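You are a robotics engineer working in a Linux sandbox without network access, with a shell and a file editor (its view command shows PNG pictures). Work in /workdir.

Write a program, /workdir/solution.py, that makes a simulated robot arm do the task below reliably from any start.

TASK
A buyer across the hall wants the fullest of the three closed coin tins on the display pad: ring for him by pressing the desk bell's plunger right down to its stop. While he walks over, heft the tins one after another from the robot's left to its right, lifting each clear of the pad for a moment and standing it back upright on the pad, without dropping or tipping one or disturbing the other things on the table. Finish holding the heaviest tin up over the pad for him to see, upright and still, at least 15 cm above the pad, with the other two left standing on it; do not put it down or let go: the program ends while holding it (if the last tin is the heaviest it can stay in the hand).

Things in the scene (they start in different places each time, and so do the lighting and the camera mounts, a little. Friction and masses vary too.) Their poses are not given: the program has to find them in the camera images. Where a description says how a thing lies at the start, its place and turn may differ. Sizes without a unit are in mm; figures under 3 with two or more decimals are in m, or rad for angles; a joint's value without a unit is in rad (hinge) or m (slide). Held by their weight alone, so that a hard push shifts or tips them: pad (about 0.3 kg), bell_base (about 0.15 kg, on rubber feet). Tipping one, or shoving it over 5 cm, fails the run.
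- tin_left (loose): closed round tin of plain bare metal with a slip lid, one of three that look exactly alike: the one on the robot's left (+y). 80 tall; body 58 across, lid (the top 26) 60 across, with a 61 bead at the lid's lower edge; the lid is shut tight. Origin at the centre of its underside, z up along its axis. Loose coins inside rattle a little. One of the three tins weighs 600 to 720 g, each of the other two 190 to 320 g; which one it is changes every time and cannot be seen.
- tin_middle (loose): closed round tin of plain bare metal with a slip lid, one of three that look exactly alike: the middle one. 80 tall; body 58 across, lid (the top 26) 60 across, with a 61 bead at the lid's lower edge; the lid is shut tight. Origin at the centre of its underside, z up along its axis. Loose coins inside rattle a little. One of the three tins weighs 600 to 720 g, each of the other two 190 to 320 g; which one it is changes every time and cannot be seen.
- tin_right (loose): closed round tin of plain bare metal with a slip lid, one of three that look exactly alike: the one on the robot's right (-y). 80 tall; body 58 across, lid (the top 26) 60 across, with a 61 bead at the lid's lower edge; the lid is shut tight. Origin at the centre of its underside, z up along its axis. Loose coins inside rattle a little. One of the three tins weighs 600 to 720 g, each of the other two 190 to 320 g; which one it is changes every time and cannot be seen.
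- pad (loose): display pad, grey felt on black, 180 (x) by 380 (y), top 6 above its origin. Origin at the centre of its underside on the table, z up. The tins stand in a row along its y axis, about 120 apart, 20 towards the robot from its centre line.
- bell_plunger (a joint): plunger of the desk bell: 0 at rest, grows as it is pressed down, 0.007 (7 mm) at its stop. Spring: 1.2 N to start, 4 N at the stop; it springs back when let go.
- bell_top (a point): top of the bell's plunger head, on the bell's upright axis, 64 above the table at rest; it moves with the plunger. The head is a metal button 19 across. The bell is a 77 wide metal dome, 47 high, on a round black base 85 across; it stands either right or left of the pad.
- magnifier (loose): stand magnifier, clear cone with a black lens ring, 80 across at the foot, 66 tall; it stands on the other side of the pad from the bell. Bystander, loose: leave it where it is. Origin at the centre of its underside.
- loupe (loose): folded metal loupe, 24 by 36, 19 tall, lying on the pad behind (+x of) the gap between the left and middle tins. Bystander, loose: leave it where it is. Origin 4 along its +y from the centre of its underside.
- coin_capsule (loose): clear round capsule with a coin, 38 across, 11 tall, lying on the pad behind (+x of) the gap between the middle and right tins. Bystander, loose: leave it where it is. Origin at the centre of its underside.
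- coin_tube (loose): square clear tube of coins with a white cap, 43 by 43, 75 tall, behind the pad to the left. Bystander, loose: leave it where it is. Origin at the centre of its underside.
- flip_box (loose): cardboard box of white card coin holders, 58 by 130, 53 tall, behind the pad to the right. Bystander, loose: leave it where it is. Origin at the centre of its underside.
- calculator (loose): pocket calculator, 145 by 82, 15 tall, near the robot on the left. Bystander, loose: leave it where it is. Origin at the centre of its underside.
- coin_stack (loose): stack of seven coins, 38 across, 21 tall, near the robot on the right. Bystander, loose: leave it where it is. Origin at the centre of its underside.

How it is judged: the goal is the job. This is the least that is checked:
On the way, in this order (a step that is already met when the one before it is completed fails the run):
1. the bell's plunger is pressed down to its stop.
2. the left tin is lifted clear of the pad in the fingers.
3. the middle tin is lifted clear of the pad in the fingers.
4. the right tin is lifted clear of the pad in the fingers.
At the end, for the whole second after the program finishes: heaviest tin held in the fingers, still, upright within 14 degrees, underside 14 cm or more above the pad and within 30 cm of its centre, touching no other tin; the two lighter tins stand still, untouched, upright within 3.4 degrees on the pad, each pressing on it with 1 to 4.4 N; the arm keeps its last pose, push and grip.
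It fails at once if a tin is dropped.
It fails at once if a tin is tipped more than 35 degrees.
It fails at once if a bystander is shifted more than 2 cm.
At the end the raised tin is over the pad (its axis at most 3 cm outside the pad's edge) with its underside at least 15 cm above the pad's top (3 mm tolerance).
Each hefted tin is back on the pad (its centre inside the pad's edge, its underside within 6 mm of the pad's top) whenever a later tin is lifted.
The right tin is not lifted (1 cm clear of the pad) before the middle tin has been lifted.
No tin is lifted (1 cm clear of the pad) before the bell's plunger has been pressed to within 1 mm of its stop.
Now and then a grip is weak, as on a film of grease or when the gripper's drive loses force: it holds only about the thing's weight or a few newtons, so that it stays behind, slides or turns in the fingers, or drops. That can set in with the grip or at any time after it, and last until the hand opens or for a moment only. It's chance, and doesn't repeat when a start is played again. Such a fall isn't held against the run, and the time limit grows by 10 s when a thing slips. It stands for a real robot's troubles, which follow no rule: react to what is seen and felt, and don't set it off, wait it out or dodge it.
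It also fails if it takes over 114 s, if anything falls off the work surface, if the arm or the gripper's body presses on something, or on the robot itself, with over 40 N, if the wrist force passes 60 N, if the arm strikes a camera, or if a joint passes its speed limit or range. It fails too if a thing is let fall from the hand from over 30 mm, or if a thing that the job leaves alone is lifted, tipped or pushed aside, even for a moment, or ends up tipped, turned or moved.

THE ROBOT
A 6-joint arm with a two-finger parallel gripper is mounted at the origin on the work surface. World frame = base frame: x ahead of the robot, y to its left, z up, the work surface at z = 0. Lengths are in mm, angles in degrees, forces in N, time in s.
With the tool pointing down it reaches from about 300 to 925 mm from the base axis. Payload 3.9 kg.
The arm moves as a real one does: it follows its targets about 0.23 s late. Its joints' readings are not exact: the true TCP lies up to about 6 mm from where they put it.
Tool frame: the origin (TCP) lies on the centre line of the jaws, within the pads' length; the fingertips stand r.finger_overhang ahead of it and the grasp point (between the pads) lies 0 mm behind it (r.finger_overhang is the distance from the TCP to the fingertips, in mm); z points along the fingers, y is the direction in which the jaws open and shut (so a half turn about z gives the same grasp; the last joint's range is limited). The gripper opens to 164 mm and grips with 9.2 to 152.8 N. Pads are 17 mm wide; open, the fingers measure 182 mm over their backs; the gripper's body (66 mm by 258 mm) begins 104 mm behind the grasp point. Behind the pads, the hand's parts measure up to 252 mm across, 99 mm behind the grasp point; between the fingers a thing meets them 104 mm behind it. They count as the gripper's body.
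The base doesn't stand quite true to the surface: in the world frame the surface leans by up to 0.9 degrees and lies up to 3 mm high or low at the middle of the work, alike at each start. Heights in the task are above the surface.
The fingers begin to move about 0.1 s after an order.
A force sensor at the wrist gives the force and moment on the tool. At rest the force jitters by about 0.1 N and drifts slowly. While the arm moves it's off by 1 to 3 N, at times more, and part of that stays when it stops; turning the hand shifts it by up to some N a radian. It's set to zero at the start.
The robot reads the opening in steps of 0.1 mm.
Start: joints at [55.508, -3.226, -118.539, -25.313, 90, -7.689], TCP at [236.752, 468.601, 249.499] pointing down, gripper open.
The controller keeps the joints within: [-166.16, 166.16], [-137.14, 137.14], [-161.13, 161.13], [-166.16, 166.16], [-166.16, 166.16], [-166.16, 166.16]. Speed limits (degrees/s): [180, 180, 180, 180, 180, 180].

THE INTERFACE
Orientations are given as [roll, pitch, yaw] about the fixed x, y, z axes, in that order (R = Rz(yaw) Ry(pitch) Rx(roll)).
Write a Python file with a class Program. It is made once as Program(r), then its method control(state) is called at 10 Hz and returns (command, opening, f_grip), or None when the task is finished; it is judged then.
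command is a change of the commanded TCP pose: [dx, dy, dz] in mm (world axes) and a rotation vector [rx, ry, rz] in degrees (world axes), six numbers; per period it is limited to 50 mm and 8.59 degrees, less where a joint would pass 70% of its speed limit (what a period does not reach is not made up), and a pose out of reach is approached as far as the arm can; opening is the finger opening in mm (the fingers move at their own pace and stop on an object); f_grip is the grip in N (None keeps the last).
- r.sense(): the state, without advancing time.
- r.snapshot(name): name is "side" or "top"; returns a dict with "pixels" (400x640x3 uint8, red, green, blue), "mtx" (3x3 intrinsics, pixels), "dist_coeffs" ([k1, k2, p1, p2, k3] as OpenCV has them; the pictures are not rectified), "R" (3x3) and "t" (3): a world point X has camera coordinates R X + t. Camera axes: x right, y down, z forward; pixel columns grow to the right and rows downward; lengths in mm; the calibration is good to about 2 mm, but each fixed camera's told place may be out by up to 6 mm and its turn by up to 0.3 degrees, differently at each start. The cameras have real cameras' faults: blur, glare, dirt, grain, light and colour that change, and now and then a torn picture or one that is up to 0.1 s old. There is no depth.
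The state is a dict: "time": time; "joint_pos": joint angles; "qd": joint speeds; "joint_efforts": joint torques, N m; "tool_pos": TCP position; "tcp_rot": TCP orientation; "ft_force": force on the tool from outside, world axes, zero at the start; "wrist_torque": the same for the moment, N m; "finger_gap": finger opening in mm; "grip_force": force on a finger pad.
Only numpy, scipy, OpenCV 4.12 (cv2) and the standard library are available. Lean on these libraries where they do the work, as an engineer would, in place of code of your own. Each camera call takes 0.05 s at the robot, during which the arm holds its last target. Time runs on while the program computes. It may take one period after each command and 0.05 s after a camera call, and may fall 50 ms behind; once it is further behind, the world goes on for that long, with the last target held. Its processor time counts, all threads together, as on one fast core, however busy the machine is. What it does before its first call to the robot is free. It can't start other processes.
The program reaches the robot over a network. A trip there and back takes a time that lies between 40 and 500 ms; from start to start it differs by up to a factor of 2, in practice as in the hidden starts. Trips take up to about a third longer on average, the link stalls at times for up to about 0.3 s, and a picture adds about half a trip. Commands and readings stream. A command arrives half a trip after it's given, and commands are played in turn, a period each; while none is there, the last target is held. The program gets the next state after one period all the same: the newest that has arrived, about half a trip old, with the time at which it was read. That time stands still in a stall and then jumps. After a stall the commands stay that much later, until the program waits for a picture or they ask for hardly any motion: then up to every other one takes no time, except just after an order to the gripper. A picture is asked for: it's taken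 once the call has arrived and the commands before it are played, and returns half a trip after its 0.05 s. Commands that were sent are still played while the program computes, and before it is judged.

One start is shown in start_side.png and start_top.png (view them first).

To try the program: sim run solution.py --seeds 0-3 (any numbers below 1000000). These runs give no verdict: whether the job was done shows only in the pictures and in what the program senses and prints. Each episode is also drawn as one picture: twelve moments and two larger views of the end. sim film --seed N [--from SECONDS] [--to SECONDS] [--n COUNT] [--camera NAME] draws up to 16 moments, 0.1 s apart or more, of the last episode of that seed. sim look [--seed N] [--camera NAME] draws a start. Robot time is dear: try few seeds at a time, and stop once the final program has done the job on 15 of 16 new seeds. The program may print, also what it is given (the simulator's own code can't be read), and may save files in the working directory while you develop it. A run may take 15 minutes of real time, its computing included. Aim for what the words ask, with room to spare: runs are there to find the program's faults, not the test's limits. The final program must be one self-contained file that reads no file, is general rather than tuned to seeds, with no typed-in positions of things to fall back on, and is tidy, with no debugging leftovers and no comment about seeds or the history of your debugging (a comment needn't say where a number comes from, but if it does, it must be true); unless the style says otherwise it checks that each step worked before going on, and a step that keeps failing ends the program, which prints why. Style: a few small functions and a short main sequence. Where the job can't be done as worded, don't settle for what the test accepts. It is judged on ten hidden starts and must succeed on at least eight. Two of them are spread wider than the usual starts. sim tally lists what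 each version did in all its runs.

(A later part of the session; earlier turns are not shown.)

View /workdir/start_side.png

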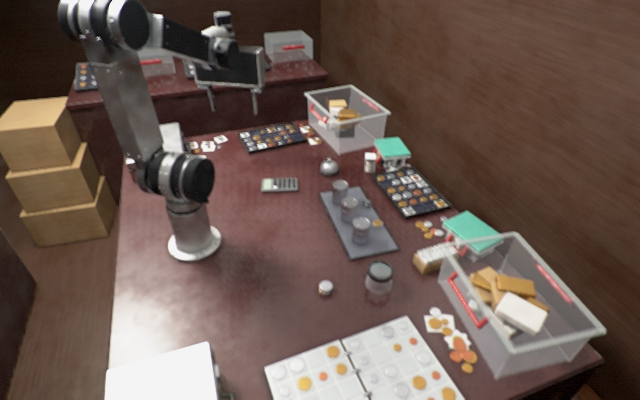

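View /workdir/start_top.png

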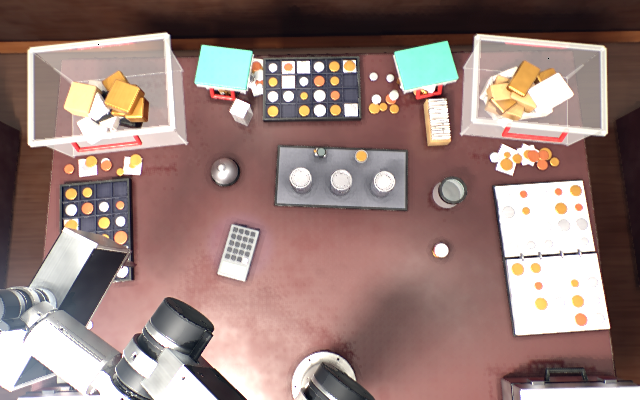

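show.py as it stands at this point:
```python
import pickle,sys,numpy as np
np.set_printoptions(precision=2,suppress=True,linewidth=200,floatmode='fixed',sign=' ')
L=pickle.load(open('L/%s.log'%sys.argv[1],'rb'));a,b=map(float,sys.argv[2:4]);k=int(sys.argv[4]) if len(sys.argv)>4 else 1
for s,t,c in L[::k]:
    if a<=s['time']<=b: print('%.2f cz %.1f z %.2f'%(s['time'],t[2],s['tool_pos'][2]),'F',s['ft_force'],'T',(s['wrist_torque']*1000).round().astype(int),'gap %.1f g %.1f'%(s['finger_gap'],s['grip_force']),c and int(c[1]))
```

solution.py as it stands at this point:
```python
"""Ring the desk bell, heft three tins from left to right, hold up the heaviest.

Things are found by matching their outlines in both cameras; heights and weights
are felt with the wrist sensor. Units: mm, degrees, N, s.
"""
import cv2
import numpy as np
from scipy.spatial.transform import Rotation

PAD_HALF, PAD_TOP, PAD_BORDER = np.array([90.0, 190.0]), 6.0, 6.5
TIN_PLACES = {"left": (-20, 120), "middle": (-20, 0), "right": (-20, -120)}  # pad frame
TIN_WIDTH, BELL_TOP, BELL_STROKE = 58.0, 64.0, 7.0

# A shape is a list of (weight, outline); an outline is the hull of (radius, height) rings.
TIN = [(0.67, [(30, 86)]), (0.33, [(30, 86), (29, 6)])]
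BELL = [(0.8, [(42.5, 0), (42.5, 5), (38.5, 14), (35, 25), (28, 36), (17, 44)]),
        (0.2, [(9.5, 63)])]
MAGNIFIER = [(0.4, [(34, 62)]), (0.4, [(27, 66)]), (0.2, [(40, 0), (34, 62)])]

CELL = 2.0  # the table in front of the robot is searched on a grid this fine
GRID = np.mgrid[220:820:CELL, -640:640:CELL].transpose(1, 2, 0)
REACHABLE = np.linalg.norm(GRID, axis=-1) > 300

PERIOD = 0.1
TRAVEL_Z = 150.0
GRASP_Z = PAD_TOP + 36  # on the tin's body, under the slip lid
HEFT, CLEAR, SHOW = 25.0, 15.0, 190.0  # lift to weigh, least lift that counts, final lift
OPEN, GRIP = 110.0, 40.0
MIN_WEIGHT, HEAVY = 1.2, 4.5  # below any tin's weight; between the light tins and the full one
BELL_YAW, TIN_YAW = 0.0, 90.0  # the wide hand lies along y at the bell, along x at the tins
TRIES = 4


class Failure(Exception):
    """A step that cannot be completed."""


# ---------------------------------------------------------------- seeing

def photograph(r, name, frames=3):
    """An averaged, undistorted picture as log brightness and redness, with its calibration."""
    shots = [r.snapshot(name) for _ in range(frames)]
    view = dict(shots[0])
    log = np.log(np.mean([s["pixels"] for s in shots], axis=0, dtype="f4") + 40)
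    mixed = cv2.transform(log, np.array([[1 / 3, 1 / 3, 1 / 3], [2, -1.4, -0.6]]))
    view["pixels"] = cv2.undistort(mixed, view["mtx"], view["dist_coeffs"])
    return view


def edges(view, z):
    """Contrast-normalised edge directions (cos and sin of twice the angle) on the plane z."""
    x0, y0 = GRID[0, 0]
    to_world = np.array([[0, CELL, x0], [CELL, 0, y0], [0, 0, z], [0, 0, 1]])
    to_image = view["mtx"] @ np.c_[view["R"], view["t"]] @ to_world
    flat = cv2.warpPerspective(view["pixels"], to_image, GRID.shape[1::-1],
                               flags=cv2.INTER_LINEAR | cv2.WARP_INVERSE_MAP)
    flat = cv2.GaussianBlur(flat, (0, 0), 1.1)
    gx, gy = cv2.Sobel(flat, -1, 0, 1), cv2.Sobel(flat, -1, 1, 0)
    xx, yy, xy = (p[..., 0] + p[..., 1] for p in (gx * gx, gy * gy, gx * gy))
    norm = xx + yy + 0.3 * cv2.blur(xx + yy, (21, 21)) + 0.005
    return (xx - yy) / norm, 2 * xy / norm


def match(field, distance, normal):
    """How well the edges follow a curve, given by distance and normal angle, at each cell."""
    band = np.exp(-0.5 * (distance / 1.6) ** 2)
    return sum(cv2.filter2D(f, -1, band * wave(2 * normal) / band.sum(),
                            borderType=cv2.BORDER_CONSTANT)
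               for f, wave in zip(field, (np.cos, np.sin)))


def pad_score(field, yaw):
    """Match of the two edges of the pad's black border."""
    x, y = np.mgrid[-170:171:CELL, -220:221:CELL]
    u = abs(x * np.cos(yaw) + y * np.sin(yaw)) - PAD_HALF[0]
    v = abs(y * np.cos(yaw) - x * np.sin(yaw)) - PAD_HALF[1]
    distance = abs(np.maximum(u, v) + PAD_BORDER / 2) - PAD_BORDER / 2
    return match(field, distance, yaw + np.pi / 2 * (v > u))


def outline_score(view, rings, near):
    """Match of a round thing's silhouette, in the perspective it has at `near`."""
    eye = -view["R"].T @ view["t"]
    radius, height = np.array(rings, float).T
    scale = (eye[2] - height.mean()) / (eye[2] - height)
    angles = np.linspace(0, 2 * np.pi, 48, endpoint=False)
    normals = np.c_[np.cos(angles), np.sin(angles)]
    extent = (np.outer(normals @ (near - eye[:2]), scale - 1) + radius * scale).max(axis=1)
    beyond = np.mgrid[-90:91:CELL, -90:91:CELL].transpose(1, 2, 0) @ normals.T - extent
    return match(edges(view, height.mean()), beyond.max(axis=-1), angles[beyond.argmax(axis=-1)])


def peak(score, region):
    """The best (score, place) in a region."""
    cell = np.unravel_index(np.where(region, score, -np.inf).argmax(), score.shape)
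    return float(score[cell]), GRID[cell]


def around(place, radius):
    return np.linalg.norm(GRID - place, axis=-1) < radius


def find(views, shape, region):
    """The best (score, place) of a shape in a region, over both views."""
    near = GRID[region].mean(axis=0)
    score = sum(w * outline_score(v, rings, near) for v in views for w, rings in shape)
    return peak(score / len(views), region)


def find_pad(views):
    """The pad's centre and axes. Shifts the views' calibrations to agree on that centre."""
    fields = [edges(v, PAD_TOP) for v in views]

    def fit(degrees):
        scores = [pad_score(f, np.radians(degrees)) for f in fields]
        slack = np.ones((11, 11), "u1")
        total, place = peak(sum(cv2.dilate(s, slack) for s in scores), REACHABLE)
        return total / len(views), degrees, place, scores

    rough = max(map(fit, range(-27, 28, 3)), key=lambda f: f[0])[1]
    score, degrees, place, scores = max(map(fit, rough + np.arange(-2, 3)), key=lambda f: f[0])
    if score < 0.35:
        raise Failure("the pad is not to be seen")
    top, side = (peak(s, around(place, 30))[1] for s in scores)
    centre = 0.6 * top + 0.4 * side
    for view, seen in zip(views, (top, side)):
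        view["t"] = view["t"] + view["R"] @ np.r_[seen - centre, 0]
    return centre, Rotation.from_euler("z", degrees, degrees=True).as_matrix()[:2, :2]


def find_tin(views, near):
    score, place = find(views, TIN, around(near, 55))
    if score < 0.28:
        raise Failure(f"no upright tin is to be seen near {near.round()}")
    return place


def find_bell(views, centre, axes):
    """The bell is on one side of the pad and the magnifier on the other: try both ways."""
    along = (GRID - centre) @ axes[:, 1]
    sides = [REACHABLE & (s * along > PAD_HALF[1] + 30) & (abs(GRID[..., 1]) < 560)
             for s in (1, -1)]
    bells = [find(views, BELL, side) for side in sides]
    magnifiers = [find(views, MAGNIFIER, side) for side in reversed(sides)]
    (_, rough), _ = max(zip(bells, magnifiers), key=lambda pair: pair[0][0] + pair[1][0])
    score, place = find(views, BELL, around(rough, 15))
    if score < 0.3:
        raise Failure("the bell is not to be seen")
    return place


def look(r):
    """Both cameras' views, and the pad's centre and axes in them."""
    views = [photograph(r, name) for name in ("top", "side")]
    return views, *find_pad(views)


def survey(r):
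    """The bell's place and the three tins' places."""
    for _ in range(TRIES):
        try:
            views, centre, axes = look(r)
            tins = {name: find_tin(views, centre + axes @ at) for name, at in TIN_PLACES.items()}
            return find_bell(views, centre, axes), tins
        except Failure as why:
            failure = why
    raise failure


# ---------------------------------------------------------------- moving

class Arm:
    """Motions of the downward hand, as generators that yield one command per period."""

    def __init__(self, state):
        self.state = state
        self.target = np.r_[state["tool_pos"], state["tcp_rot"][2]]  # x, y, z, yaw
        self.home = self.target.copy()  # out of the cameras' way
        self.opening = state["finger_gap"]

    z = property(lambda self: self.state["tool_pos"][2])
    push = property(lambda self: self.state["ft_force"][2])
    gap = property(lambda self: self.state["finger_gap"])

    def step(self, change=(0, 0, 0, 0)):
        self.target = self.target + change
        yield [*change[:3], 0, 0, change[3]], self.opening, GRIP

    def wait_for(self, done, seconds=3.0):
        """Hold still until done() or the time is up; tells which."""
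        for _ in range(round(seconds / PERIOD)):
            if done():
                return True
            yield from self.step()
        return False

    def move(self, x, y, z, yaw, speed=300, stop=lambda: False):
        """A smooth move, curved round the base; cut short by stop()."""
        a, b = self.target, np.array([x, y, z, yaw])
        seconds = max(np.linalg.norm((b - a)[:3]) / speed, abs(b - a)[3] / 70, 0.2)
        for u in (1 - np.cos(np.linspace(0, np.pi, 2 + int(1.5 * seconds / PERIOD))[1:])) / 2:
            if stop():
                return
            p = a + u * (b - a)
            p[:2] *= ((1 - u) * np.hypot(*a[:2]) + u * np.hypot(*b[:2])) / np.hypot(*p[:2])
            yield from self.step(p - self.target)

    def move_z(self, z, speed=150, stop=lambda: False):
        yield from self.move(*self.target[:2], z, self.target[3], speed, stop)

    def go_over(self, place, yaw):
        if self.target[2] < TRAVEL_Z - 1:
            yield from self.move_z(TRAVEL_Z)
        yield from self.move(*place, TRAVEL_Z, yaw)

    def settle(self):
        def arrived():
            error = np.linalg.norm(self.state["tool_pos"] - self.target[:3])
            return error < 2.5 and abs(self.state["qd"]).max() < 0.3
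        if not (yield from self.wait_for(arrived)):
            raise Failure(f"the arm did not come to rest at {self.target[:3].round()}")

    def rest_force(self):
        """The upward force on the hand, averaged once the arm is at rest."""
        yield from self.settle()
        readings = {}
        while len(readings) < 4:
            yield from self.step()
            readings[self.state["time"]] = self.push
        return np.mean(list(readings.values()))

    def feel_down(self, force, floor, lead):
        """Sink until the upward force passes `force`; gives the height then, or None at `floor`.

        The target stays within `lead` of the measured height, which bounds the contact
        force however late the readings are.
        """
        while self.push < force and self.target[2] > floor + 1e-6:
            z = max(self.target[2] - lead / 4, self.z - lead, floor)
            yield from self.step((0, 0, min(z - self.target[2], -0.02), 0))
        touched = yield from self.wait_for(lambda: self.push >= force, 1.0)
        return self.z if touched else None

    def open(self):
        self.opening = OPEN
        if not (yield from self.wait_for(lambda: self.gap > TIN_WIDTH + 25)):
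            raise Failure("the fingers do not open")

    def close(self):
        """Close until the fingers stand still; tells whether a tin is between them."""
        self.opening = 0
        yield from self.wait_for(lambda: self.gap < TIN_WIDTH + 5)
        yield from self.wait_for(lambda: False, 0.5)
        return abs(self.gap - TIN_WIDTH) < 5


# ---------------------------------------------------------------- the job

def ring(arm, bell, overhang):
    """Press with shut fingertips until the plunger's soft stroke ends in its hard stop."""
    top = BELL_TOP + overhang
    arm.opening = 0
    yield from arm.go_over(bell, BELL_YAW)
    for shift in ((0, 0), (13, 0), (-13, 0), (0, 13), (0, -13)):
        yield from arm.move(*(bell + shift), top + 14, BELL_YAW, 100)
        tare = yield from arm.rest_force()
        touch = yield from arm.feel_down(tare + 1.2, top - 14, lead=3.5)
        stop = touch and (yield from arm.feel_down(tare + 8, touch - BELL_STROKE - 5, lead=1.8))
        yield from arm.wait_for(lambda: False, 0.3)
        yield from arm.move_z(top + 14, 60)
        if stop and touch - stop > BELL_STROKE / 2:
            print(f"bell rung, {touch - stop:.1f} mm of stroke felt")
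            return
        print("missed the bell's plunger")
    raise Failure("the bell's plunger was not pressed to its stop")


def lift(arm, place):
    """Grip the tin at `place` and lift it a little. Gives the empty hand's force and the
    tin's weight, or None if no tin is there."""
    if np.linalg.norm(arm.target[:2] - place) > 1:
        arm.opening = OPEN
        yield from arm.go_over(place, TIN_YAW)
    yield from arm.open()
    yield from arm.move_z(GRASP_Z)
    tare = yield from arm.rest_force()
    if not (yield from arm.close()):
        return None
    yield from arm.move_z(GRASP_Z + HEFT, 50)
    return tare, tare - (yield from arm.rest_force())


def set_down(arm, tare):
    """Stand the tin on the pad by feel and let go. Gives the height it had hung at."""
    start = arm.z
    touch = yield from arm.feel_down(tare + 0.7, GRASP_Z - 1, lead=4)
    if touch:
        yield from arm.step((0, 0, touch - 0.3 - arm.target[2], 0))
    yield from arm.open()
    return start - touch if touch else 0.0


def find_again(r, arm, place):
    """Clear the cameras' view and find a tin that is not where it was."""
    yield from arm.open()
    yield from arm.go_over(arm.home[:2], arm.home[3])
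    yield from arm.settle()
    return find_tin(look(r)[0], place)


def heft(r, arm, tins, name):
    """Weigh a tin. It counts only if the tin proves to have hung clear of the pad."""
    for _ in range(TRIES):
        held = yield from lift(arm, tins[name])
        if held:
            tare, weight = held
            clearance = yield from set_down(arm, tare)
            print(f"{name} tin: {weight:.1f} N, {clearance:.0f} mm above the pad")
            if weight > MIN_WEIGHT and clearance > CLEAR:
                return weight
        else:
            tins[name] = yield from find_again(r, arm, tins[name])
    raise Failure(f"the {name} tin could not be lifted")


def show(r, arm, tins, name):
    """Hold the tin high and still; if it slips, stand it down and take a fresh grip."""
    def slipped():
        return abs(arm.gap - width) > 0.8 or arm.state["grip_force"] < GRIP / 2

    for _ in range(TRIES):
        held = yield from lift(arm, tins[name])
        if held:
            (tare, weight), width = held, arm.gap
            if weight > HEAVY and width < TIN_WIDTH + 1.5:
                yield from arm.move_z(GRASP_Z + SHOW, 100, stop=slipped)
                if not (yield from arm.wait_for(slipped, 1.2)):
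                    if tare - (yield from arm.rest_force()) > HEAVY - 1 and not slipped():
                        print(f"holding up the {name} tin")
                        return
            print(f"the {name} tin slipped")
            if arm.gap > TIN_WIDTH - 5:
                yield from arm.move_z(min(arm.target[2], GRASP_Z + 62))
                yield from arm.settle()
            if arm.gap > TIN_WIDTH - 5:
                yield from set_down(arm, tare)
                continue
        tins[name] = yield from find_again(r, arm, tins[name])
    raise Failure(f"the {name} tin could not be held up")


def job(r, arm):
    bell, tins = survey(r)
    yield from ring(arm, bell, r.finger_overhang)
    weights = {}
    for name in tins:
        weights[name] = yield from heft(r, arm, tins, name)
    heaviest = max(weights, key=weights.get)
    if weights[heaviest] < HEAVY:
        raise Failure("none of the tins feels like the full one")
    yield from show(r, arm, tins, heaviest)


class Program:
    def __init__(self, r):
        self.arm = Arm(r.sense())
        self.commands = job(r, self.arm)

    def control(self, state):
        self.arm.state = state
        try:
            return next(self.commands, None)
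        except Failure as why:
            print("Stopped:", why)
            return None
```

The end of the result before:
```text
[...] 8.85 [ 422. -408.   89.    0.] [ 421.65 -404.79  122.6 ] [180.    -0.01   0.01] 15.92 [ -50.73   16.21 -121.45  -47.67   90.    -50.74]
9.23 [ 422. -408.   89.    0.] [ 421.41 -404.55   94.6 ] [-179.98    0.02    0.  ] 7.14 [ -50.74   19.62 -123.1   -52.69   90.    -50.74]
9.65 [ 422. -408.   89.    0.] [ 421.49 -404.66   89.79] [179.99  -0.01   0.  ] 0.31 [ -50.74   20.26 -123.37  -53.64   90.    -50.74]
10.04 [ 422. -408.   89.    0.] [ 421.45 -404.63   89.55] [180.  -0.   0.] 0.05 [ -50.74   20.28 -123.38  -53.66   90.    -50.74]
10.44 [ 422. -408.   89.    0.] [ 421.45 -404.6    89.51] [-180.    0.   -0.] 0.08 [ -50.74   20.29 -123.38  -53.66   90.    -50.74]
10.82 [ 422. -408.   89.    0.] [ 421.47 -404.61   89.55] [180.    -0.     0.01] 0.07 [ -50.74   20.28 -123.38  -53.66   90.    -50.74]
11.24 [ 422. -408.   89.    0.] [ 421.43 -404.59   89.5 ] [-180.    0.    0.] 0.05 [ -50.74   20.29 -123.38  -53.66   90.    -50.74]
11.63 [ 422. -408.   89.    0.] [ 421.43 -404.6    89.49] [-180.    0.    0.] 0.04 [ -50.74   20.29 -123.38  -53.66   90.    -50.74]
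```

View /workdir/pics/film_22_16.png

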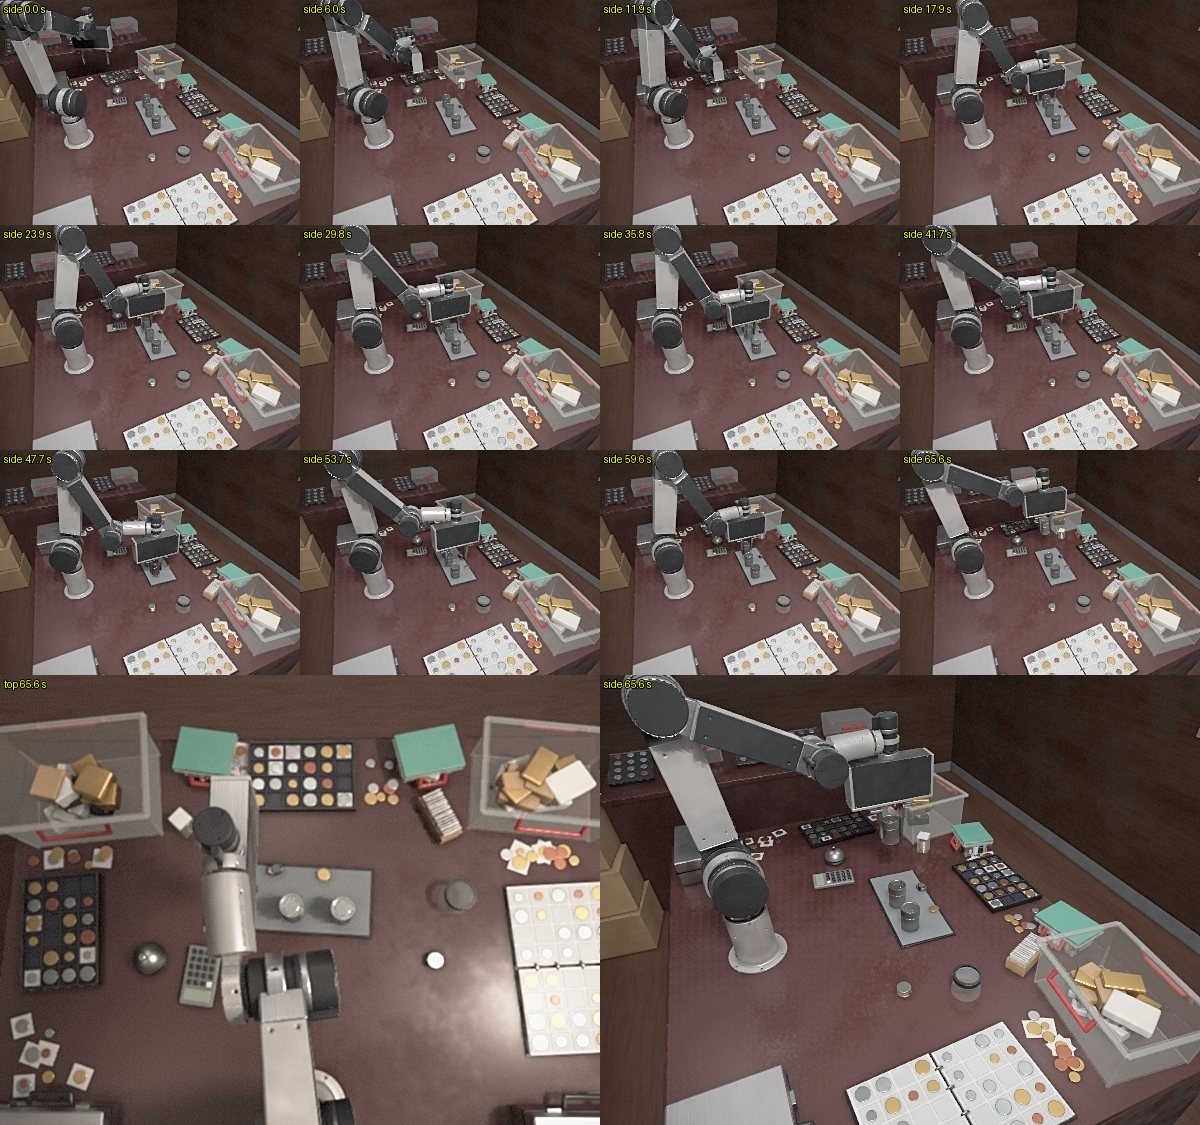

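```bash
cd /workdir; python3 - <<'E'
s=open('solution.py').read()
a=s.index('        a, b = self.target, np.array([x, y, z, yaw])');b=s.index('    def move_z')
s=s[:a]+'''        a, b = (np.array([np.hypot(p[0], p[1]), np.arctan2(p[1], p[0]), p[2], p[3]])
                for p in (self.target, (x, y, z, yaw)))
        length = np.linalg.norm((b - a)[:3] * [1, max(a[0], b[0]), 1])
        seconds = np.pi / 2 * max(length / speed, abs(b - a)[3] / 55, 0.2)
        for u in (1 - np.cos(np.linspace(0, np.pi, 2 + int(seconds / PERIOD))[1:])) / 2:
            if stop():
                return
            radius, bearing, *rest = a + u * (b - a)
            pose = np.array([radius * np.cos(bearing), radius * np.sin(bearing), *rest])
            yield from self.step(pose - self.target)

'''+s[b:]
s=s.replace("yaw, speed=300, stop","yaw, speed=350, stop")
open('solution.py','w').write(s)
E
cat solution.py wrap.txt > dev.py; sim run dev.py --seeds 17,20-26 | grep -v drawn
```

```text
seed 17: ran (63.51 s, 1.69 s of it while the program computed)
  peaks (forces smoothed over 0.04 s; joint_speed as a share of its limit): {'wrist_N': 17.47, 'joint_speed': 0.18}
  printed:
    log 4518336464
    bell rung, 7.0 mm of stroke felt
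    left tin: 1.9 N, 25 mm above the pad
    middle tin: 2.8 N, 25 mm above the pad
    right tin: 6.2 N, 25 mm above the pad
    holding up the right tin
seed 20: ran (73.22 s, 1.7 s of it while the program computed)
  peaks (forces smoothed over 0.04 s; joint_speed as a share of its limit): {'wrist_N': 19.21, 'joint_speed': 0.18}
  printed:
    log 4518379766
    bell rung, 6.9 mm of stroke felt
    left tin: 6.2 N, 25 mm above the pad
    middle tin: 2.2 N, 25 mm above the pad
    right tin: 2.9 N, 25 mm above the pad
    holding up the left tin
seed 21: ran (69.64 s, 1.67 s of it while the program computed)
  peaks (forces smoothed over 0.04 s; joint_speed as a share of its limit): {'wrist_N': 17.91, 'joint_speed': 0.37}
  printed:
    log 4518500028
    bell rung, 7.3 mm of stroke felt
    left tin: 1.9 N, 25 mm above the pad
    middle tin: 6.5 N, 25 mm above the pad
    right tin: 2.6 N, 25 mm above the pad
    holding up the middle tin
seed 22: ran (75.8 s, 1.68 s of it while the program computed)
  peaks (forces smoothed over 0.04 s; joint_speed as a share of its limit): {'wrist_N': 16.09, 'joint_speed': 0.18}
  printed:
    log 4518314427
    bell rung, 7.0 mm of stroke felt
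    left tin: 6.5 N, 25 mm above the pad
    middle tin: 3.1 N, 25 mm above the pad
    right tin: 2.2 N, 25 mm above the pad
    holding up the left tin
seed 23: ran (67.33 s, 1.52 s of it while the program computed)
  peaks (forces smoothed over 0.04 s; joint_speed as a share of its limit): {'wrist_N': 17.53, 'joint_speed': 0.17}
  printed:
    log 4556338641
    bell rung, 7.1 mm of stroke felt
    left tin: 3.8 N, 25 mm above the pad
    middle tin: 6.6 N, 25 mm above the pad
    right tin: 1.6 N, 25 mm above the pad
    holding up the middle tin
seed 24: ran (64.61 s, 1.62 s of it while the program computed)
  peaks (forces smoothed over 0.04 s; joint_speed as a share of its limit): {'wrist_N': 14.59, 'joint_speed': 0.39}
  printed:
    log 4560685118
    bell rung, 6.5 mm of stroke felt
    left tin: 7.1 N, 25 mm above the pad
    middle tin: 2.4 N, 25 mm above the pad
    right tin: 2.8 N, 25 mm above the pad
    holding up the left tin
seed 25: ran (75.58 s, 1.65 s of it while the program computed)
  peaks (forces smoothed over 0.04 s; joint_speed as a share of its limit): {'wrist_N': 22.33, 'joint_speed': 0.17}
  printed:
    log 4561788222
    bell rung, 6.0 mm of stroke felt
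    left tin: 6.4 N, 12 mm above the pad
    left tin: 6.7 N, 25 mm above the pad
    middle tin: 2.7 N, 25 mm above the pad
    right tin: 2.7 N, 25 mm above the pad
    holding up the left tin
seed 26: ran (68.25 s, 1.6 s of it while the program computed)
  peaks (forces smoothed over 0.04 s; joint_speed as a share of its limit): {'wrist_N': 16.78, 'joint_speed': 0.18}
  printed:
    log 4563562978
    bell rung, 7.5 mm of stroke felt
    left tin: 3.1 N, 25 mm above the pad
    middle tin: 2.5 N, 25 mm above the pad
    right tin: 6.3 N, 25 mm above the pad
    holding up the right tin
8 run
```

```bash
cd /workdir; python3 show.py 4561788222 19 32 | cut -c1-110; cat > grips.py <<'E'
import pickle,glob,sys,numpy as np
np.set_printoptions(precision=1,suppress=True,linewidth=200)
for f in sorted(glob.glob('L/*.log'))[int(sys.argv[1]):]:
    L=pickle.load(open(f,'rb'));o=''
    for i in range(1,len(L)):
        if L[i][2] and L[i-1][2] and L[i][2][1]==0 and L[i-1][2][1]>0 and L[i][1][2]<45:
            F0=np.mean([np.r_[l[0]['ft_force'],l[0]['wrist_torque']] for l in L[i-2:i+3]],0)
            H=[l[0] for l in L[i:i+45] if abs(l[0]['tool_pos'][2]-67.3)<.4]
            if not H: continue
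            d=np.mean([np.r_[h['ft_force'],h['wrist_torque']] for h in H],0)-F0
            o+=' | gap %.1f w %.1f dy %5.1f'%(H[0]['finger_gap'],-d[2],d[3]/d[2]*1000)
    print(f,o)
E
python3 grips.py 0
```

```bash
cd /workdir; python3 show.py 4556338641 17 30 2| cut -c1-110; sim film --seed 25 --from 20 --to 32 --n 8 --camera side
```

```text
19.07 cz 150.0 z 150.43 F [-0.16  0.13  0.57] T [ 39 -55  -2] gap 110.0 g 0.0 110
19.16 cz 150.0 z 150.42 F [ 0.29  0.14  0.21] T [ 49 -45  10] gap 110.0 g 0.0 110
19.26 cz 150.0 z 150.38 F [-0.85  0.42 -0.41] T [ 62 -25 -18] gap 110.0 g 0.0 110
19.36 cz 150.0 z 150.39 F [ 0.48  0.76 -0.04] T [ 50   0  12] gap 110.0 g 0.0 110
19.44 cz 150.0 z 150.41 F [-1.11  0.26  0.36] T [ 65 -12   8] gap 110.0 g 0.0 110
19.55 cz 148.2 z 150.36 F [-0.78  0.21  0.32] T [ 75 -14  -5] gap 110.0 g 0.0 110
19.64 cz 142.8 z 150.35 F [-0.95  0.47  0.58] T [71 -7 -1] gap 110.0 g 0.0 110
19.76 cz 134.2 z 150.33 F [-0.11  0.72  0.19] T [ 65   0   3] gap 110.0 g 0.0 110
19.85 cz 123.0 z 150.28 F [-0.51  0.58  0.38] T [58 10 -3] gap 110.0 g 0.0 110
19.94 cz 110.0 z 149.99 F [-0.04  0.72 -0.31] T [44 -1  0] gap 110.0 g 0.0 110
20.06 cz 96.0 z 147.90 F [ 0.65  0.52  0.96] T [11 -4 -1] gap 110.0 g 0.0 110
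20.13 cz 82.0 z 144.12 F [ 0.01 -0.06  1.66] T [  5 -14   7] gap 110.0 g 0.0 110
20.24 cz 69.0 z 135.73 F [ 0.11 -0.20  0.58] T [  1 -17 -16] gap 110.0 g 0.0 110
20.37 cz 57.8 z 122.66 F [-1.48  0.70  0.24] T [ -5 -29   1] gap 110.0 g 0.0 110
20.43 cz 49.2 z 115.64 F [ 0.06  0.04  0.52] T [ -3 -24   9] gap 110.0 g 0.0 110
20.56 cz 43.8 z 98.25 F [-0.35 -0.07 -0.24] T [  0 -17 -10] gap 110.0 g 0.0 110
20.66 cz 42.0 z 84.90 F [-0.54 -0.00 -0.06] T [ -2 -23  -9] gap 110.0 g 0.0 110
20.74 cz 42.0 z 74.35 F [-0.11  0.34  0.36] T [  7 -29   6] gap 110.0 g 0.0 110
20.86 cz 42.0 z 61.44 F [ 0.04 -0.12 -0.52] T [  2 -11  11] gap 110.0 g 0.0 110
20.95 cz 42.0 z 53.50 F [-0.80 -0.15 -0.45] T [ 14 -14   1] gap 110.0 g 0.0 110
21.06 cz 42.0 z 47.36 F [-0.06  0.07  0.07] T [-11 -40   6] gap 110.0 g 0.0 110
21.16 cz 42.0 z 44.56 F [-0.45 -0.04  0.07] T [ -4 -33  -7] gap 110.0 g 0.0 110
21.23 cz 42.0 z 43.56 F [-0.35  0.15  0.41] T [ -6 -28   1] gap 110.0 g 0.0 110
21.31 cz 42.0 z 43.05 F [-0.33 -0.04  0.29] T [-12 -30  -7] gap 110.0 g 0.0 110
21.46 cz 42.0 z 42.59 F [-0.13  0.16  0.14] T [ -6 -20   6] gap 110.0 g 0.0 110
21.55 cz 42.0 z 42.49 F [-0.27  0.06  0.26] T [  7 -24   1] gap 110.0 g 0.0 110
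21.65 cz 42.0 z 42.41 F [-0.22  0.17  0.17] T [-12 -28   3] gap 110.0 g 0.0 110
21.76 cz 42.0 z 42.38 F [-0.08 -0.08  0.15] T [  8 -15  -3] gap 110.0 g 0.0 110
21.86 cz 42.0 z 42.30 F [-0.28  0.00  0.20] T [ -2 -17  -3] gap 110.0 g 0.0 110
21.95 cz 42.0 z 42.34 F [-0.19 -0.05  0.18] T [-3 -9 -9] gap 110.0 g 0.0 0
22.05 cz 42.0 z 42.34 F [-0.21  0.05  0.21] T [ -4 -28  -4] gap 110.0 g 0.0 0
22.15 cz 42.0 z 42.29 F [-0.18  0.02  0.19] T [ -1 -15  -1] gap 110.0 g 0.0 0
22.26 cz 42.0 z 42.31 F [-0.17 -0.05  0.16] T [  2 -15  -1] gap 110.0 g 0.0 0
22.36 cz 42.0 z 42.30 F [-0.25 -0.10  0.17] T [  8 -16  -6] gap 100.8 g 0.0 0
22.46 cz 42.0 z 42.34 F [-0.20 -0.04  0.20] T [  0 -17   1] gap 86.6 g 0.0 0
22.57 cz 42.0 z 42.32 F [-0.26 -0.06  0.22] T [-5 -2 -6] gap 70.6 g 0.0 0
22.66 cz 42.0 z 42.36 F [-1.94 -0.32  2.40] T [-60 539  11] gap 58.7 g 40.0 0
22.74 cz 42.0 z 42.39 F [-1.31 -0.26  2.50] T [-45 459  -2] gap 58.7 g 40.0 0
22.85 cz 42.0 z 42.37 F [ 0.77 -0.32 -0.17] T [ -81 -150    7] gap 58.8 g 22.4 0
22.95 cz 42.0 z 42.36 F [ 0.70 -0.24 -0.09] T [ -54 -201   -6] gap 59.0 g 7.0 0
23.06 cz 42.0 z 42.36 F [ 0.65 -0.17 -0.07] T [ -43 -196    6] gap 59.0 g 6.8 0
23.16 cz 43.0 z 42.37 F [ 0.72 -0.24 -0.08] T [ -54 -191   12] gap 59.0 g 6.8 0
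23.27 cz 45.7 z 42.34 F [ 0.69 -0.12 -0.07] T [ -48 -190  -18] gap 59.0 g 6.8 0
23.36 cz 49.7 z 42.39 F [ 0.72 -0.24 -0.10] T [ -52 -188  -11] gap 59.0 g 6.8 0
23.42 cz 54.5 z 42.35 F [ 0.72 -0.20 -0.00] T [ -63 -188    6] gap 59.0 g 6.8 0
23.54 cz 59.3 z 42.32 F [ 1.76  0.20  1.03] T [  11 -436  -17] gap 59.0 g 6.8 0
23.64 cz 63.3 z 42.71 F [ 1.08  0.03 -0.49] T [  -3 -276    7] gap 59.0 g 6.8 0
23.75 cz 66.0 z 45.09 F [ 0.19  0.55 -0.71] T [ -33 -161   -1] gap 59.0 g 6.8 0
23.82 cz 67.0 z 47.42 F [-1.82  0.50 -0.43] T [-18 258  14] gap 59.0 g 6.8 0
23.95 cz 67.0 z 53.29 F [-1.68 -0.29 -0.63] T [-47 224   0] gap 59.2 g 6.3 0
24.06 cz 67.0 z 57.78 F [-0.68  0.24 -6.79] T [-20  30   3] gap 58.8 g 40.0 0
24.15 cz 67.0 z 61.39 F [-0.09  0.13 -5.83] T [-20 -18  -1] gap 58.8 g 40.0 0
24.26 cz 67.0 z 64.57 F [-0.18 -0.07 -5.69] T [-33 -38  -2] gap 58.8 g 40.0 0
24.37 cz 67.0 z 66.12 F [-0.51  0.06 -5.77] T [-34 -39 -13] gap 58.8 g 40.0 0
24.47 cz 67.0 z 66.72 F [-0.58  0.04 -5.86] T [-38 -13  -5] gap 58.8 g 40.0 0
24.56 cz 67.0 z 66.96 F [-0.39  0.02 -6.00] T [-31 -12   9] gap 58.8 g 40.0 0
24.64 cz 67.0 z 67.10 F [-0.25  0.15 -6.27] T [-37 -12 -11] gap 58.8 g 40.0 0
24.73 cz 67.0 z 67.18 F [-0.27  0.07 -6.31] T [-35 -15   8] gap 58.8 g 40.0 0
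24.85 cz 67.0 z 67.23 F [-0.25  0.06 -6.22] T [-36  -1   2] gap 58.8 g 40.0 0
24.93 cz 66.0 z 67.28 F [-0.29  0.14 -6.22] T [-30 -18   8] gap 58.8 g 40.0 0
25.06 cz 65.0 z 67.31 F [-0.26  0.05 -6.16] T [-26 -13  -6] gap 58.8 g 40.0 0
25.16 cz 64.0 z 67.33 F [-0.24  0.10 -6.20] T [-29 -13   3] gap 58.8 g 40.0 0
25.25 cz 63.3 z 67.31 F [-0.15  0.04 -6.25] T [-38 -20   7] gap 58.8 g 40.0 0
25.35 cz 63.3 z 67.28 F [-0.27  0.06 -6.17] T [-37  12   3] gap 58.8 g 40.0 0
25.44 cz 63.2 z 67.15 F [-0.16 -0.05 -5.91] T [-39 -10   5] gap 58.8 g 40.0 0
25.56 cz 62.3 z 66.35 F [-0.25 -0.01 -6.37] T [-25 -12   1] gap 58.8 g 40.0 0
25.65 cz 61.5 z 65.48 F [ 0.08 -0.16 -6.26] T [-23 -13   3] gap 58.8 g 40.0 0
25.71 cz 60.9 z 64.85 F [-0.29 -0.05 -6.37] T [-28  -5   1] gap 58.8 g 40.0 0
25.85 cz 60.0 z 64.00 F [-0.20 -0.16 -6.07] T [-26  -6 -12] gap 58.8 g 40.0 0
25.95 cz 59.5 z 63.46 F [-0.18  0.18 -5.96] T [-26 -14   1] gap 58.8 g 40.0 0
26.03 cz 58.9 z 62.93 F [ 0.01 -0.22 -6.09] T [-20  -9  -9] gap 58.8 g 40.0 0
26.14 cz 58.1 z 62.11 F [-0.14  0.00 -6.00] T [-36  -9  -1] gap 58.8 g 40.0 0
26.26 cz 57.3 z 61.26 F [-0.24  0.36 -6.07] T [-29 -18  16] gap 58.8 g 40.0 0
26.36 cz 56.5 z 60.55 F [-0.31  0.29 -5.85] T [-44 -28 -13] gap 58.8 g 40.0 0
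26.44 cz 56.0 z 60.01 F [-0.53  0.40 -5.79] T [-30 -17  11] gap 58.8 g 40.0 0
26.56 cz 55.2 z 59.25 F [-0.47  0.13 -6.01] T [-30 -27 -12] gap 58.8 g 40.0 0
26.66 cz 54.5 z 58.48 F [-0.50  0.13 -6.15] T [-32 -15   9] gap 58.8 g 40.0 0
26.76 cz 53.7 z 57.71 F [-0.41 -0.00 -5.90] T [-28 -18   6] gap 58.8 g 40.0 0
26.84 cz 53.1 z 57.13 F [-0.41 -0.07 -5.90] T [-36 -14   1] gap 58.8 g 40.0 0
26.95 cz 52.5 z 56.46 F [-0.31 -0.08 -5.82] T [-21  -9  -7] gap 58.8 g 40.0 0
27.07 cz 51.6 z 55.62 F [-0.18 -0.28 -5.77] T [-28 -11   6] gap 58.8 g 40.0 0
27.17 cz 51.0 z 55.00 F [-1.23  0.34 -0.73] T [-16 514   6] gap 58.8 g 40.0 0
27.23 cz 54.7 z 54.97 F [-1.96 -0.01  3.73] T [-94 789   1] gap 58.8 g 40.0 0
27.36 cz 54.7 z 54.95 F [-3.74 -0.28 12.91] T [-105 1541    8] gap 58.8 g 40.0 110
27.47 cz 54.7 z 54.92 F [-5.09 -0.78 19.28] T [-160 2121   28] gap 58.8 g 40.0 110
27.55 cz 54.7 z 54.95 F [-5.41 -0.77 22.33] T [-172 2311   23] gap 58.8 g 40.0 110
27.66 cz 54.7 z 55.02 F [ 2.29  0.11  9.95] T [ -42 -350    5] gap 58.8 g 40.0 110
27.74 cz 54.7 z 54.32 F [-0.77 -0.18 -0.69] T [-6 14  4] gap 65.9 g 0.0 110
27.85 cz 54.7 z 54.43 F [-0.11 -0.14  0.18] T [  0 -20   7] gap 81.0 g 0.0 110
27.95 cz 52.8 z 54.60 F [-0.18 -0.11  0.37] T [  2 -36  12] gap 95.8 g 0.0 110
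28.02 cz 48.3 z 54.71 F [-0.15 -0.06  0.25] T [  9 -29 -14] gap 105.2 g 0.0 110
28.13 cz 43.9 z 54.88 F [-0.28  0.28  0.24] T [ -5 -27   1] gap 109.6 g 0.0 110
28.27 cz 42.0 z 54.90 F [-0.45  0.33  0.12] T [  2 -24   3] gap 109.9 g 0.0 110
28.34 cz 42.0 z 54.82 F [-0.49  0.06  0.62] T [-23 -18   0] gap 110.0 g 0.0 110
28.46 cz 42.0 z 52.70 F [-0.18 -0.24  0.80] T [ -2 -24   8] gap 110.0 g 0.0 110
28.55 cz 42.0 z 49.39 F [-0.18 -0.19  0.07] T [-14 -22   1] gap 110.0 g 0.0 110
28.64 cz 42.0 z 46.21 F [-0.80  0.54  0.11] T [ -7 -21 -11] gap 110.0 g 0.0 110
28.74 cz 42.0 z 43.95 F [-0.01  0.24 -0.11] T [ -6 -17   5] gap 110.0 g 0.0 110
28.87 cz 42.0 z 42.89 F [-0.24  0.28  0.18] T [-18 -23   1] gap 110.0 g 0.0 110
28.96 cz 42.0 z 42.61 F [-0.34  0.04  0.11] T [ -1 -20  -2] gap 110.0 g 0.0 110
29.03 cz 42.0 z 42.49 F [-0.38  0.30  0.21] T [  3 -21   0] gap 110.0 g 0.0 110
29.12 cz 42.0 z 42.41 F [-0.33  0.28  0.25] T [ -7 -26  -4] gap 110.0 g 0.0 110
29.25 cz 42.0 z 42.32 F [-0.24  0.18  0.27] T [ -3 -22   9] gap 110.0 g 0.0 110
29.35 cz 42.0 z 42.35 F [-0.23  0.15  0.27] T [-13 -20  -4] gap 110.0 g 0.0 110
29.45 cz 42.0 z 42.33 F [-0.33  0.20  0.23] T [-10 -22  -2] gap 110.0 g 0.0 0
29.55 cz 42.0 z 42.31 F [-0.25  0.13  0.26] T [ -2 -26   3] gap 110.0 g 0.0 0
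29.66 cz 42.0 z 42.34 F [-0.27  0.23  0.29] T [ -8 -23  -5] gap 110.0 g 0.0 0
29.75 cz 42.0 z 42.31 F [-0.35  0.10  0.29] T [  4 -32   1] gap 110.0 g 0.0 0
29.83 cz 42.0 z 42.32 F [-0.29  0.14  0.36] T [-10 -16   7] gap 103.9 g 0.0 0
29.97 cz 42.0 z 42.30 F [-0.32  0.11  0.34] T [ -8 -13  -7] gap 85.3 g 0.0 0
30.05 cz 42.0 z 42.32 F [-0.34  0.12  0.39] T [-14 -21  -2] gap 73.0 g 0.0 0
30.15 cz 42.0 z 42.38 F [-0.76  0.27  1.14] T [-12 246   5] gap 58.7 g 41.3 0
30.23 cz 42.0 z 42.35 F [-0.23  0.07  1.06] T [-24 114 -10] gap 58.6 g 40.0 0
30.36 cz 42.0 z 42.34 F [-0.24  0.06  1.02] T [-27 108  -6] gap 58.6 g 40.0 0
30.47 cz 42.0 z 42.35 F [-0.22  0.09  1.05] T [-18 122   5] gap 58.6 g 40.0 0
30.56 cz 42.0 z 42.37 F [-0.19  0.13  1.05] T [-28 112  13] gap 58.6 g 40.0 0
30.67 cz 43.0 z 42.35 F [-0.27  0.00  0.95] T [-18 124  -4] gap 58.6 g 40.0 0
30.74 cz 45.7 z 42.37 F [-0.24  0.10  1.02] T [-21 121  -8] gap 58.6 g 40.0 0
30.85 cz 49.7 z 42.38 F [-0.24  0.04  0.99] T [-23 126  -3] gap 58.6 g 40.0 0
30.95 cz 54.5 z 42.37 F [-0.25  0.20  1.03] T [-17 121  -6] gap 58.6 g 40.0 0
31.03 cz 59.3 z 42.37 F [-0.11  0.10  1.01] T [-6 91 -2] gap 58.6 g 40.0 0
31.13 cz 63.3 z 42.44 F [-0.36  0.41 -6.50] T [ -1 -28   7] gap 58.6 g 40.0 0
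31.19 cz 66.0 z 43.06 F [-0.78  0.13 -6.64] T [-42  -8   4] gap 58.6 g 40.0 0
31.36 cz 67.0 z 48.80 F [-0.97  0.59 -5.80] T [-33 -20  -5] gap 58.6 g 40.0 0
31.44 cz 67.0 z 52.84 F [-0.66 -0.23 -5.47] T [-44 -44   1] gap 58.6 g 40.0 0
31.55 cz 67.0 z 57.47 F [-0.23  0.45 -6.07] T [-44 -12  11] gap 58.6 g 40.0 0
31.65 cz 67.0 z 61.27 F [-0.43  0.08 -5.88] T [-40 -13  -4] gap 58.6 g 40.0 0
31.75 cz 67.0 z 64.21 F [-0.44  0.11 -5.94] T [-34 -12  -6] gap 58.6 g 40.0 0
31.86 cz 67.0 z 66.02 F [-0.54  0.15 -6.48] T [-45 -14   5] gap 58.6 g 40.0 0
31.95 cz 67.0 z 66.72 F [-0.74  0.04 -6.29] T [-55 -25   6] gap 58.6 g 40.0 0
L/4270075463.log  | gap 58.6 w 2.1 dy  12.2 | gap 58.3 w 6.4 dy   4.6 | gap 58.6 w 2.5 dy   9.3
L/4270075464.log  | gap 58.6 w 2.5 dy   1.9 | gap 58.6 w 2.1 dy   3.9 | gap 58.6 w 6.1 dy   2.3
L/4431723605.log  | gap 58.7 w 2.9 dy  -0.9 | gap 58.7 w 2.6 dy  -1.1 | gap 58.7 w 6.3 dy  -2.1 | gap 58.7 w 6.7 dy  -3.4
L/4431787829.log 
L/4431793733.log  | gap 57.7 w 6.6 dy   8.8 | gap 54.6 w 2.3 dy  14.6 | gap 53.4 w 2.3 dy  17.2 | gap 57.6 w 6.7 dy   9.3
L/4431798825.log  | gap 58.7 w 7.0 dy   1.0 | gap 58.7 w 2.5 dy  -1.1 | gap 58.7 w 2.3 dy  -0.6 | gap 58.7 w 6.7 dy   2.5
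L/4518314427.log  | gap 58.7 w 6.5 dy   4.3 | gap 58.7 w 3.1 dy   5.3 | gap 58.7 w 2.3 dy   0.0 | gap 58.7 w 6.1 dy  -0.1
L/4518336464.log  | gap 58.7 w 1.8 dy   1.6 | gap 58.7 w 2.8 dy   2.3 | gap 58.7 w 6.2 dy  -0.6 | gap 58.7 w 6.3 dy   0.1
L/4518379766.log  | gap 58.4 w 6.2 dy   6.7 | gap 58.6 w 2.2 dy   5.1 | gap 58.6 w 2.9 dy   5.0 | gap 58.4 w 6.8 dy   6.8
L/4518500028.log  | gap 58.7 w 1.9 dy   5.5 | gap 58.7 w 6.5 dy   5.2 | gap 58.7 w 2.6 dy   5.8 | gap 58.7 w 7.2 dy   1.3
L/4556338641.log  | gap 54.4 w 3.7 dy  13.0 | gap 58.2 w 6.6 dy   7.9 | gap 58.6 w 1.7 dy   5.9 | gap 58.3 w 7.1 dy   7.9
L/4560685118.log  | gap 58.7 w 7.1 dy   0.4 | gap 58.7 w 2.4 dy  -2.3 | gap 58.7 w 2.8 dy  -0.6 | gap 58.7 w 6.6 dy   2.2
L/4561788222.log  | gap 58.8 w 6.4 dy   5.3 | gap 58.6 w 6.7 dy   3.6 | gap 58.7 w 2.7 dy   2.6 | gap 58.7 w 2.6 dy  -0.4 | gap 58.6 w 6.4 dy   3.8
L/4563562978.log  | gap 58.7 w 3.1 dy  -2.6 | gap 58.7 w 2.4 dy  -8.5 | gap 58.7 w 6.3 dy  -3.8 | gap 58.7 w 6.2 dy  -2.7
```

```text
17.12 cz 150.0 z 140.40 F [-0.71 -0.86  1.11] T [-24 -34  11] gap 92.0 g 0.0 110
17.33 cz 150.0 z 148.43 F [-0.57 -1.08  0.15] T [-93  16  -1] gap 109.6 g 0.0 110
17.52 cz 150.0 z 150.63 F [-0.50 -2.06 -0.35] T [-109  -14   14] gap 110.0 g 0.0 110
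17.73 cz 150.0 z 150.18 F [ 0.42 -1.05  0.08] T [-82   0  24] gap 110.0 g 0.0 110
17.86 cz 150.0 z 150.28 F [-1.27 -0.61 -0.76] T [-79 -17  14] gap 110.0 g 0.0 110
18.12 cz 150.0 z 150.31 F [-0.16  0.42 -1.13] T [-50 -31   3] gap 110.0 g 0.0 110
18.32 cz 150.0 z 150.35 F [-1.57 -1.56 -0.24] T [-85 -34   1] gap 110.0 g 0.0 110
18.53 cz 150.0 z 150.36 F [ 1.41 -0.08 -0.16] T [-35 -40  14] gap 110.0 g 0.0 110
18.73 cz 150.0 z 150.36 F [ 0.05  0.69  1.62] T [  6 -49   4] gap 110.0 g 0.0 110
18.93 cz 150.0 z 150.37 F [ 0.62  0.22  0.23] T [ 20 -46   7] gap 110.0 g 0.0 110
19.12 cz 150.0 z 150.37 F [ 1.92 -1.23  0.08] T [ 56 -36   5] gap 110.0 g 0.0 110
19.33 cz 150.0 z 150.37 F [-0.72  1.17 -0.63] T [ 45 -18 -16] gap 110.0 g 0.0 110
19.53 cz 142.8 z 150.32 F [ 0.18  1.00  0.12] T [64 -7 -1] gap 110.0 g 0.0 110
19.72 cz 123.0 z 150.27 F [-0.91  0.97 -0.10] T [ 70 -12   2] gap 110.0 g 0.0 110
19.93 cz 96.0 z 149.56 F [-0.67  0.72  0.81] T [20 -7 -5] gap 110.0 g 0.0 110
20.10 cz 69.0 z 142.45 F [-0.80  1.03  0.43] T [ 1 -4 -5] gap 110.0 g 0.0 110
20.33 cz 49.2 z 119.72 F [ 0.08 -0.64 -0.13] T [  5 -11  -5] gap 110.0 g 0.0 110
20.52 cz 42.0 z 94.88 F [-0.16  0.21  1.33] T [-18 -14 -19] gap 110.0 g 0.0 110
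20.72 cz 42.0 z 70.39 F [-1.20  0.91 -0.34] T [ 4  0 -8] gap 110.0 g 0.0 110
20.89 cz 42.0 z 53.49 F [ 0.23  0.77  0.19] T [-19  -7  -2] gap 110.0 g 0.0 110
21.12 cz 42.0 z 44.13 F [-0.12  0.27 -0.01] T [ 1 -9 -4] gap 110.0 g 0.0 110
21.31 cz 42.0 z 42.81 F [-0.20  0.44  0.31] T [ -9   1 -28] gap 110.0 g 0.0 110
21.52 cz 42.0 z 42.43 F [-0.01  0.50  0.45] T [ -3  -2 -10] gap 110.0 g 0.0 110
21.73 cz 42.0 z 42.33 F [-0.05  0.47  0.46] T [ -6  -4 -21] gap 110.0 g 0.0 110
21.93 cz 42.0 z 42.29 F [-0.09  0.58  0.36] T [ -7  -1 -24] gap 110.0 g 0.0 0
22.12 cz 42.0 z 42.28 F [-0.04  0.57  0.33] T [ -2   9 -14] gap 110.0 g 0.0 0
22.32 cz 42.0 z 42.30 F [-0.04  0.58  0.36] T [  3   3 -28] gap 86.6 g 0.0 0
22.48 cz 42.0 z 42.34 F [ 0.39  0.31  0.24] T [-44 -86 -18] gap 63.1 g 0.2 0
22.72 cz 42.0 z 42.34 F [ 0.23  0.48  0.63] T [ -11 -169  -22] gap 58.1 g 39.9 0
22.93 cz 42.0 z 42.33 F [ 0.22  0.48  0.68] T [ -23 -163  -17] gap 58.1 g 39.9 0
23.12 cz 43.0 z 42.32 F [ 0.27  0.54  0.66] T [ -17 -177  -35] gap 58.1 g 39.9 0
23.30 cz 49.7 z 42.50 F [-0.26  1.24  1.68] T [369   2 -23] gap 54.4 g 38.6 0
23.52 cz 59.3 z 42.49 F [ 1.18  0.20  2.92] T [ 162 -441  -64] gap 54.4 g 38.7 0
23.73 cz 66.0 z 45.15 F [-0.26  0.56 -3.80] T [-51  29 -17] gap 54.4 g 38.3 0
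23.91 cz 67.0 z 52.98 F [-0.38 -0.19 -3.16] T [-47 -29   5] gap 54.4 g 38.4 0
24.12 cz 67.0 z 61.91 F [-0.32  0.10 -2.88] T [-62 -13   0] gap 54.4 g 38.4 0
24.32 cz 67.0 z 66.21 F [-0.08  0.54 -2.99] T [-52 -28 -19] gap 54.4 g 38.4 0
24.51 cz 67.0 z 66.98 F [-0.07  0.34 -3.45] T [-57 -33 -23] gap 54.4 g 38.4 0
24.69 cz 67.0 z 67.20 F [-0.07  0.43 -3.31] T [-55 -40 -12] gap 54.4 g 38.4 0
24.91 cz 67.0 z 67.22 F [-0.18  0.51 -3.42] T [-52  -8 -17] gap 54.4 g 38.4 0
25.13 cz 65.0 z 67.30 F [-0.12  0.58 -3.39] T [-51 -23 -23] gap 54.4 g 38.4 0
25.32 cz 63.3 z 67.28 F [-0.03  0.50 -3.39] T [-58 -28 -21] gap 54.4 g 38.4 0
25.52 cz 63.0 z 67.04 F [-0.20  0.44 -3.14] T [-49  -9 -16] gap 54.4 g 38.4 0
25.73 cz 61.3 z 65.27 F [-0.55  0.73 -3.13] T [-55  -5 -20] gap 54.4 g 38.4 0
25.92 cz 59.9 z 63.91 F [-0.30  0.57 -3.11] T [-60  -8 -13] gap 54.4 g 38.4 0
26.11 cz 58.8 z 62.77 F [-0.60  0.13 -2.89] T [-54 -20  -3] gap 54.4 g 38.4 0
26.32 cz 57.0 z 60.98 F [-0.46  0.40 -2.94] T [-51 -14 -17] gap 54.4 g 38.4 0
26.53 cz 55.7 z 59.71 F [-0.49  0.28 -2.68] T [-51  -1 -16] gap 54.4 g 38.4 0
26.73 cz 54.3 z 58.14 F [-0.59  0.43 -3.05] T [-52 -22 -17] gap 54.4 g 38.4 0
26.91 cz 52.9 z 56.87 F [-0.38  0.63 -3.30] T [-60  -8 -17] gap 54.4 g 38.4 0
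27.12 cz 51.5 z 55.48 F [-0.58  0.72 -2.67] T [-46 -25 -14] gap 54.4 g 38.4 0
27.32 cz 50.0 z 54.02 F [-0.41  0.76 -3.00] T [-52 -25 -24] gap 54.4 g 38.4 0
27.52 cz 48.5 z 52.55 F [-0.50  0.51 -3.09] T [-46  -7 -23] gap 54.4 g 38.4 0
27.73 cz 47.2 z 51.17 F [-0.49  0.72 -2.86] T [-51 -20 -21] gap 54.4 g 38.4 0
27.93 cz 45.7 z 49.74 F [-0.51  0.47 -3.01] T [-42 -17 -13] gap 54.4 g 38.4 0
28.12 cz 44.3 z 48.33 F [-0.37  0.35 -3.31] T [-48 -30 -20] gap 54.4 g 38.4 0
28.32 cz 42.8 z 46.84 F [-0.22  0.51 -3.27] T [-52 -15  -3] gap 54.4 g 38.4 0
28.49 cz 41.6 z 45.64 F [-0.22  0.13 -3.23] T [-56 -20 -11] gap 54.4 g 38.4 0
28.72 cz 41.0 z 44.06 F [-0.45  0.15 -3.41] T [-53 -11 -15] gap 54.4 g 38.4 0
28.93 cz 41.0 z 42.69 F [-1.22  0.09 -0.61] T [-24 164   1] gap 54.4 g 38.5 0
29.12 cz 42.2 z 42.34 F [-2.47 -0.38  6.82] T [ 103  633   53] gap 54.4 g 38.8 110
29.32 cz 42.2 z 42.32 F [-2.46  0.12  8.02] T [ 247  670   65] gap 54.4 g 38.9 110
29.53 cz 42.2 z 41.82 F [-0.34  0.50 -0.68] T [ -3  -9 -17] gap 64.8 g 0.0 110
29.72 cz 44.0 z 42.08 F [-0.02  0.44 -0.18] T [-17 -27  -5] gap 91.4 g 0.0 110
29.93 cz 58.0 z 42.39 F [-0.20  0.38 -0.09] T [ -2 -20 -17] gap 109.7 g 0.0 110
picture: /workdir/pics/part_0_25.png
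```

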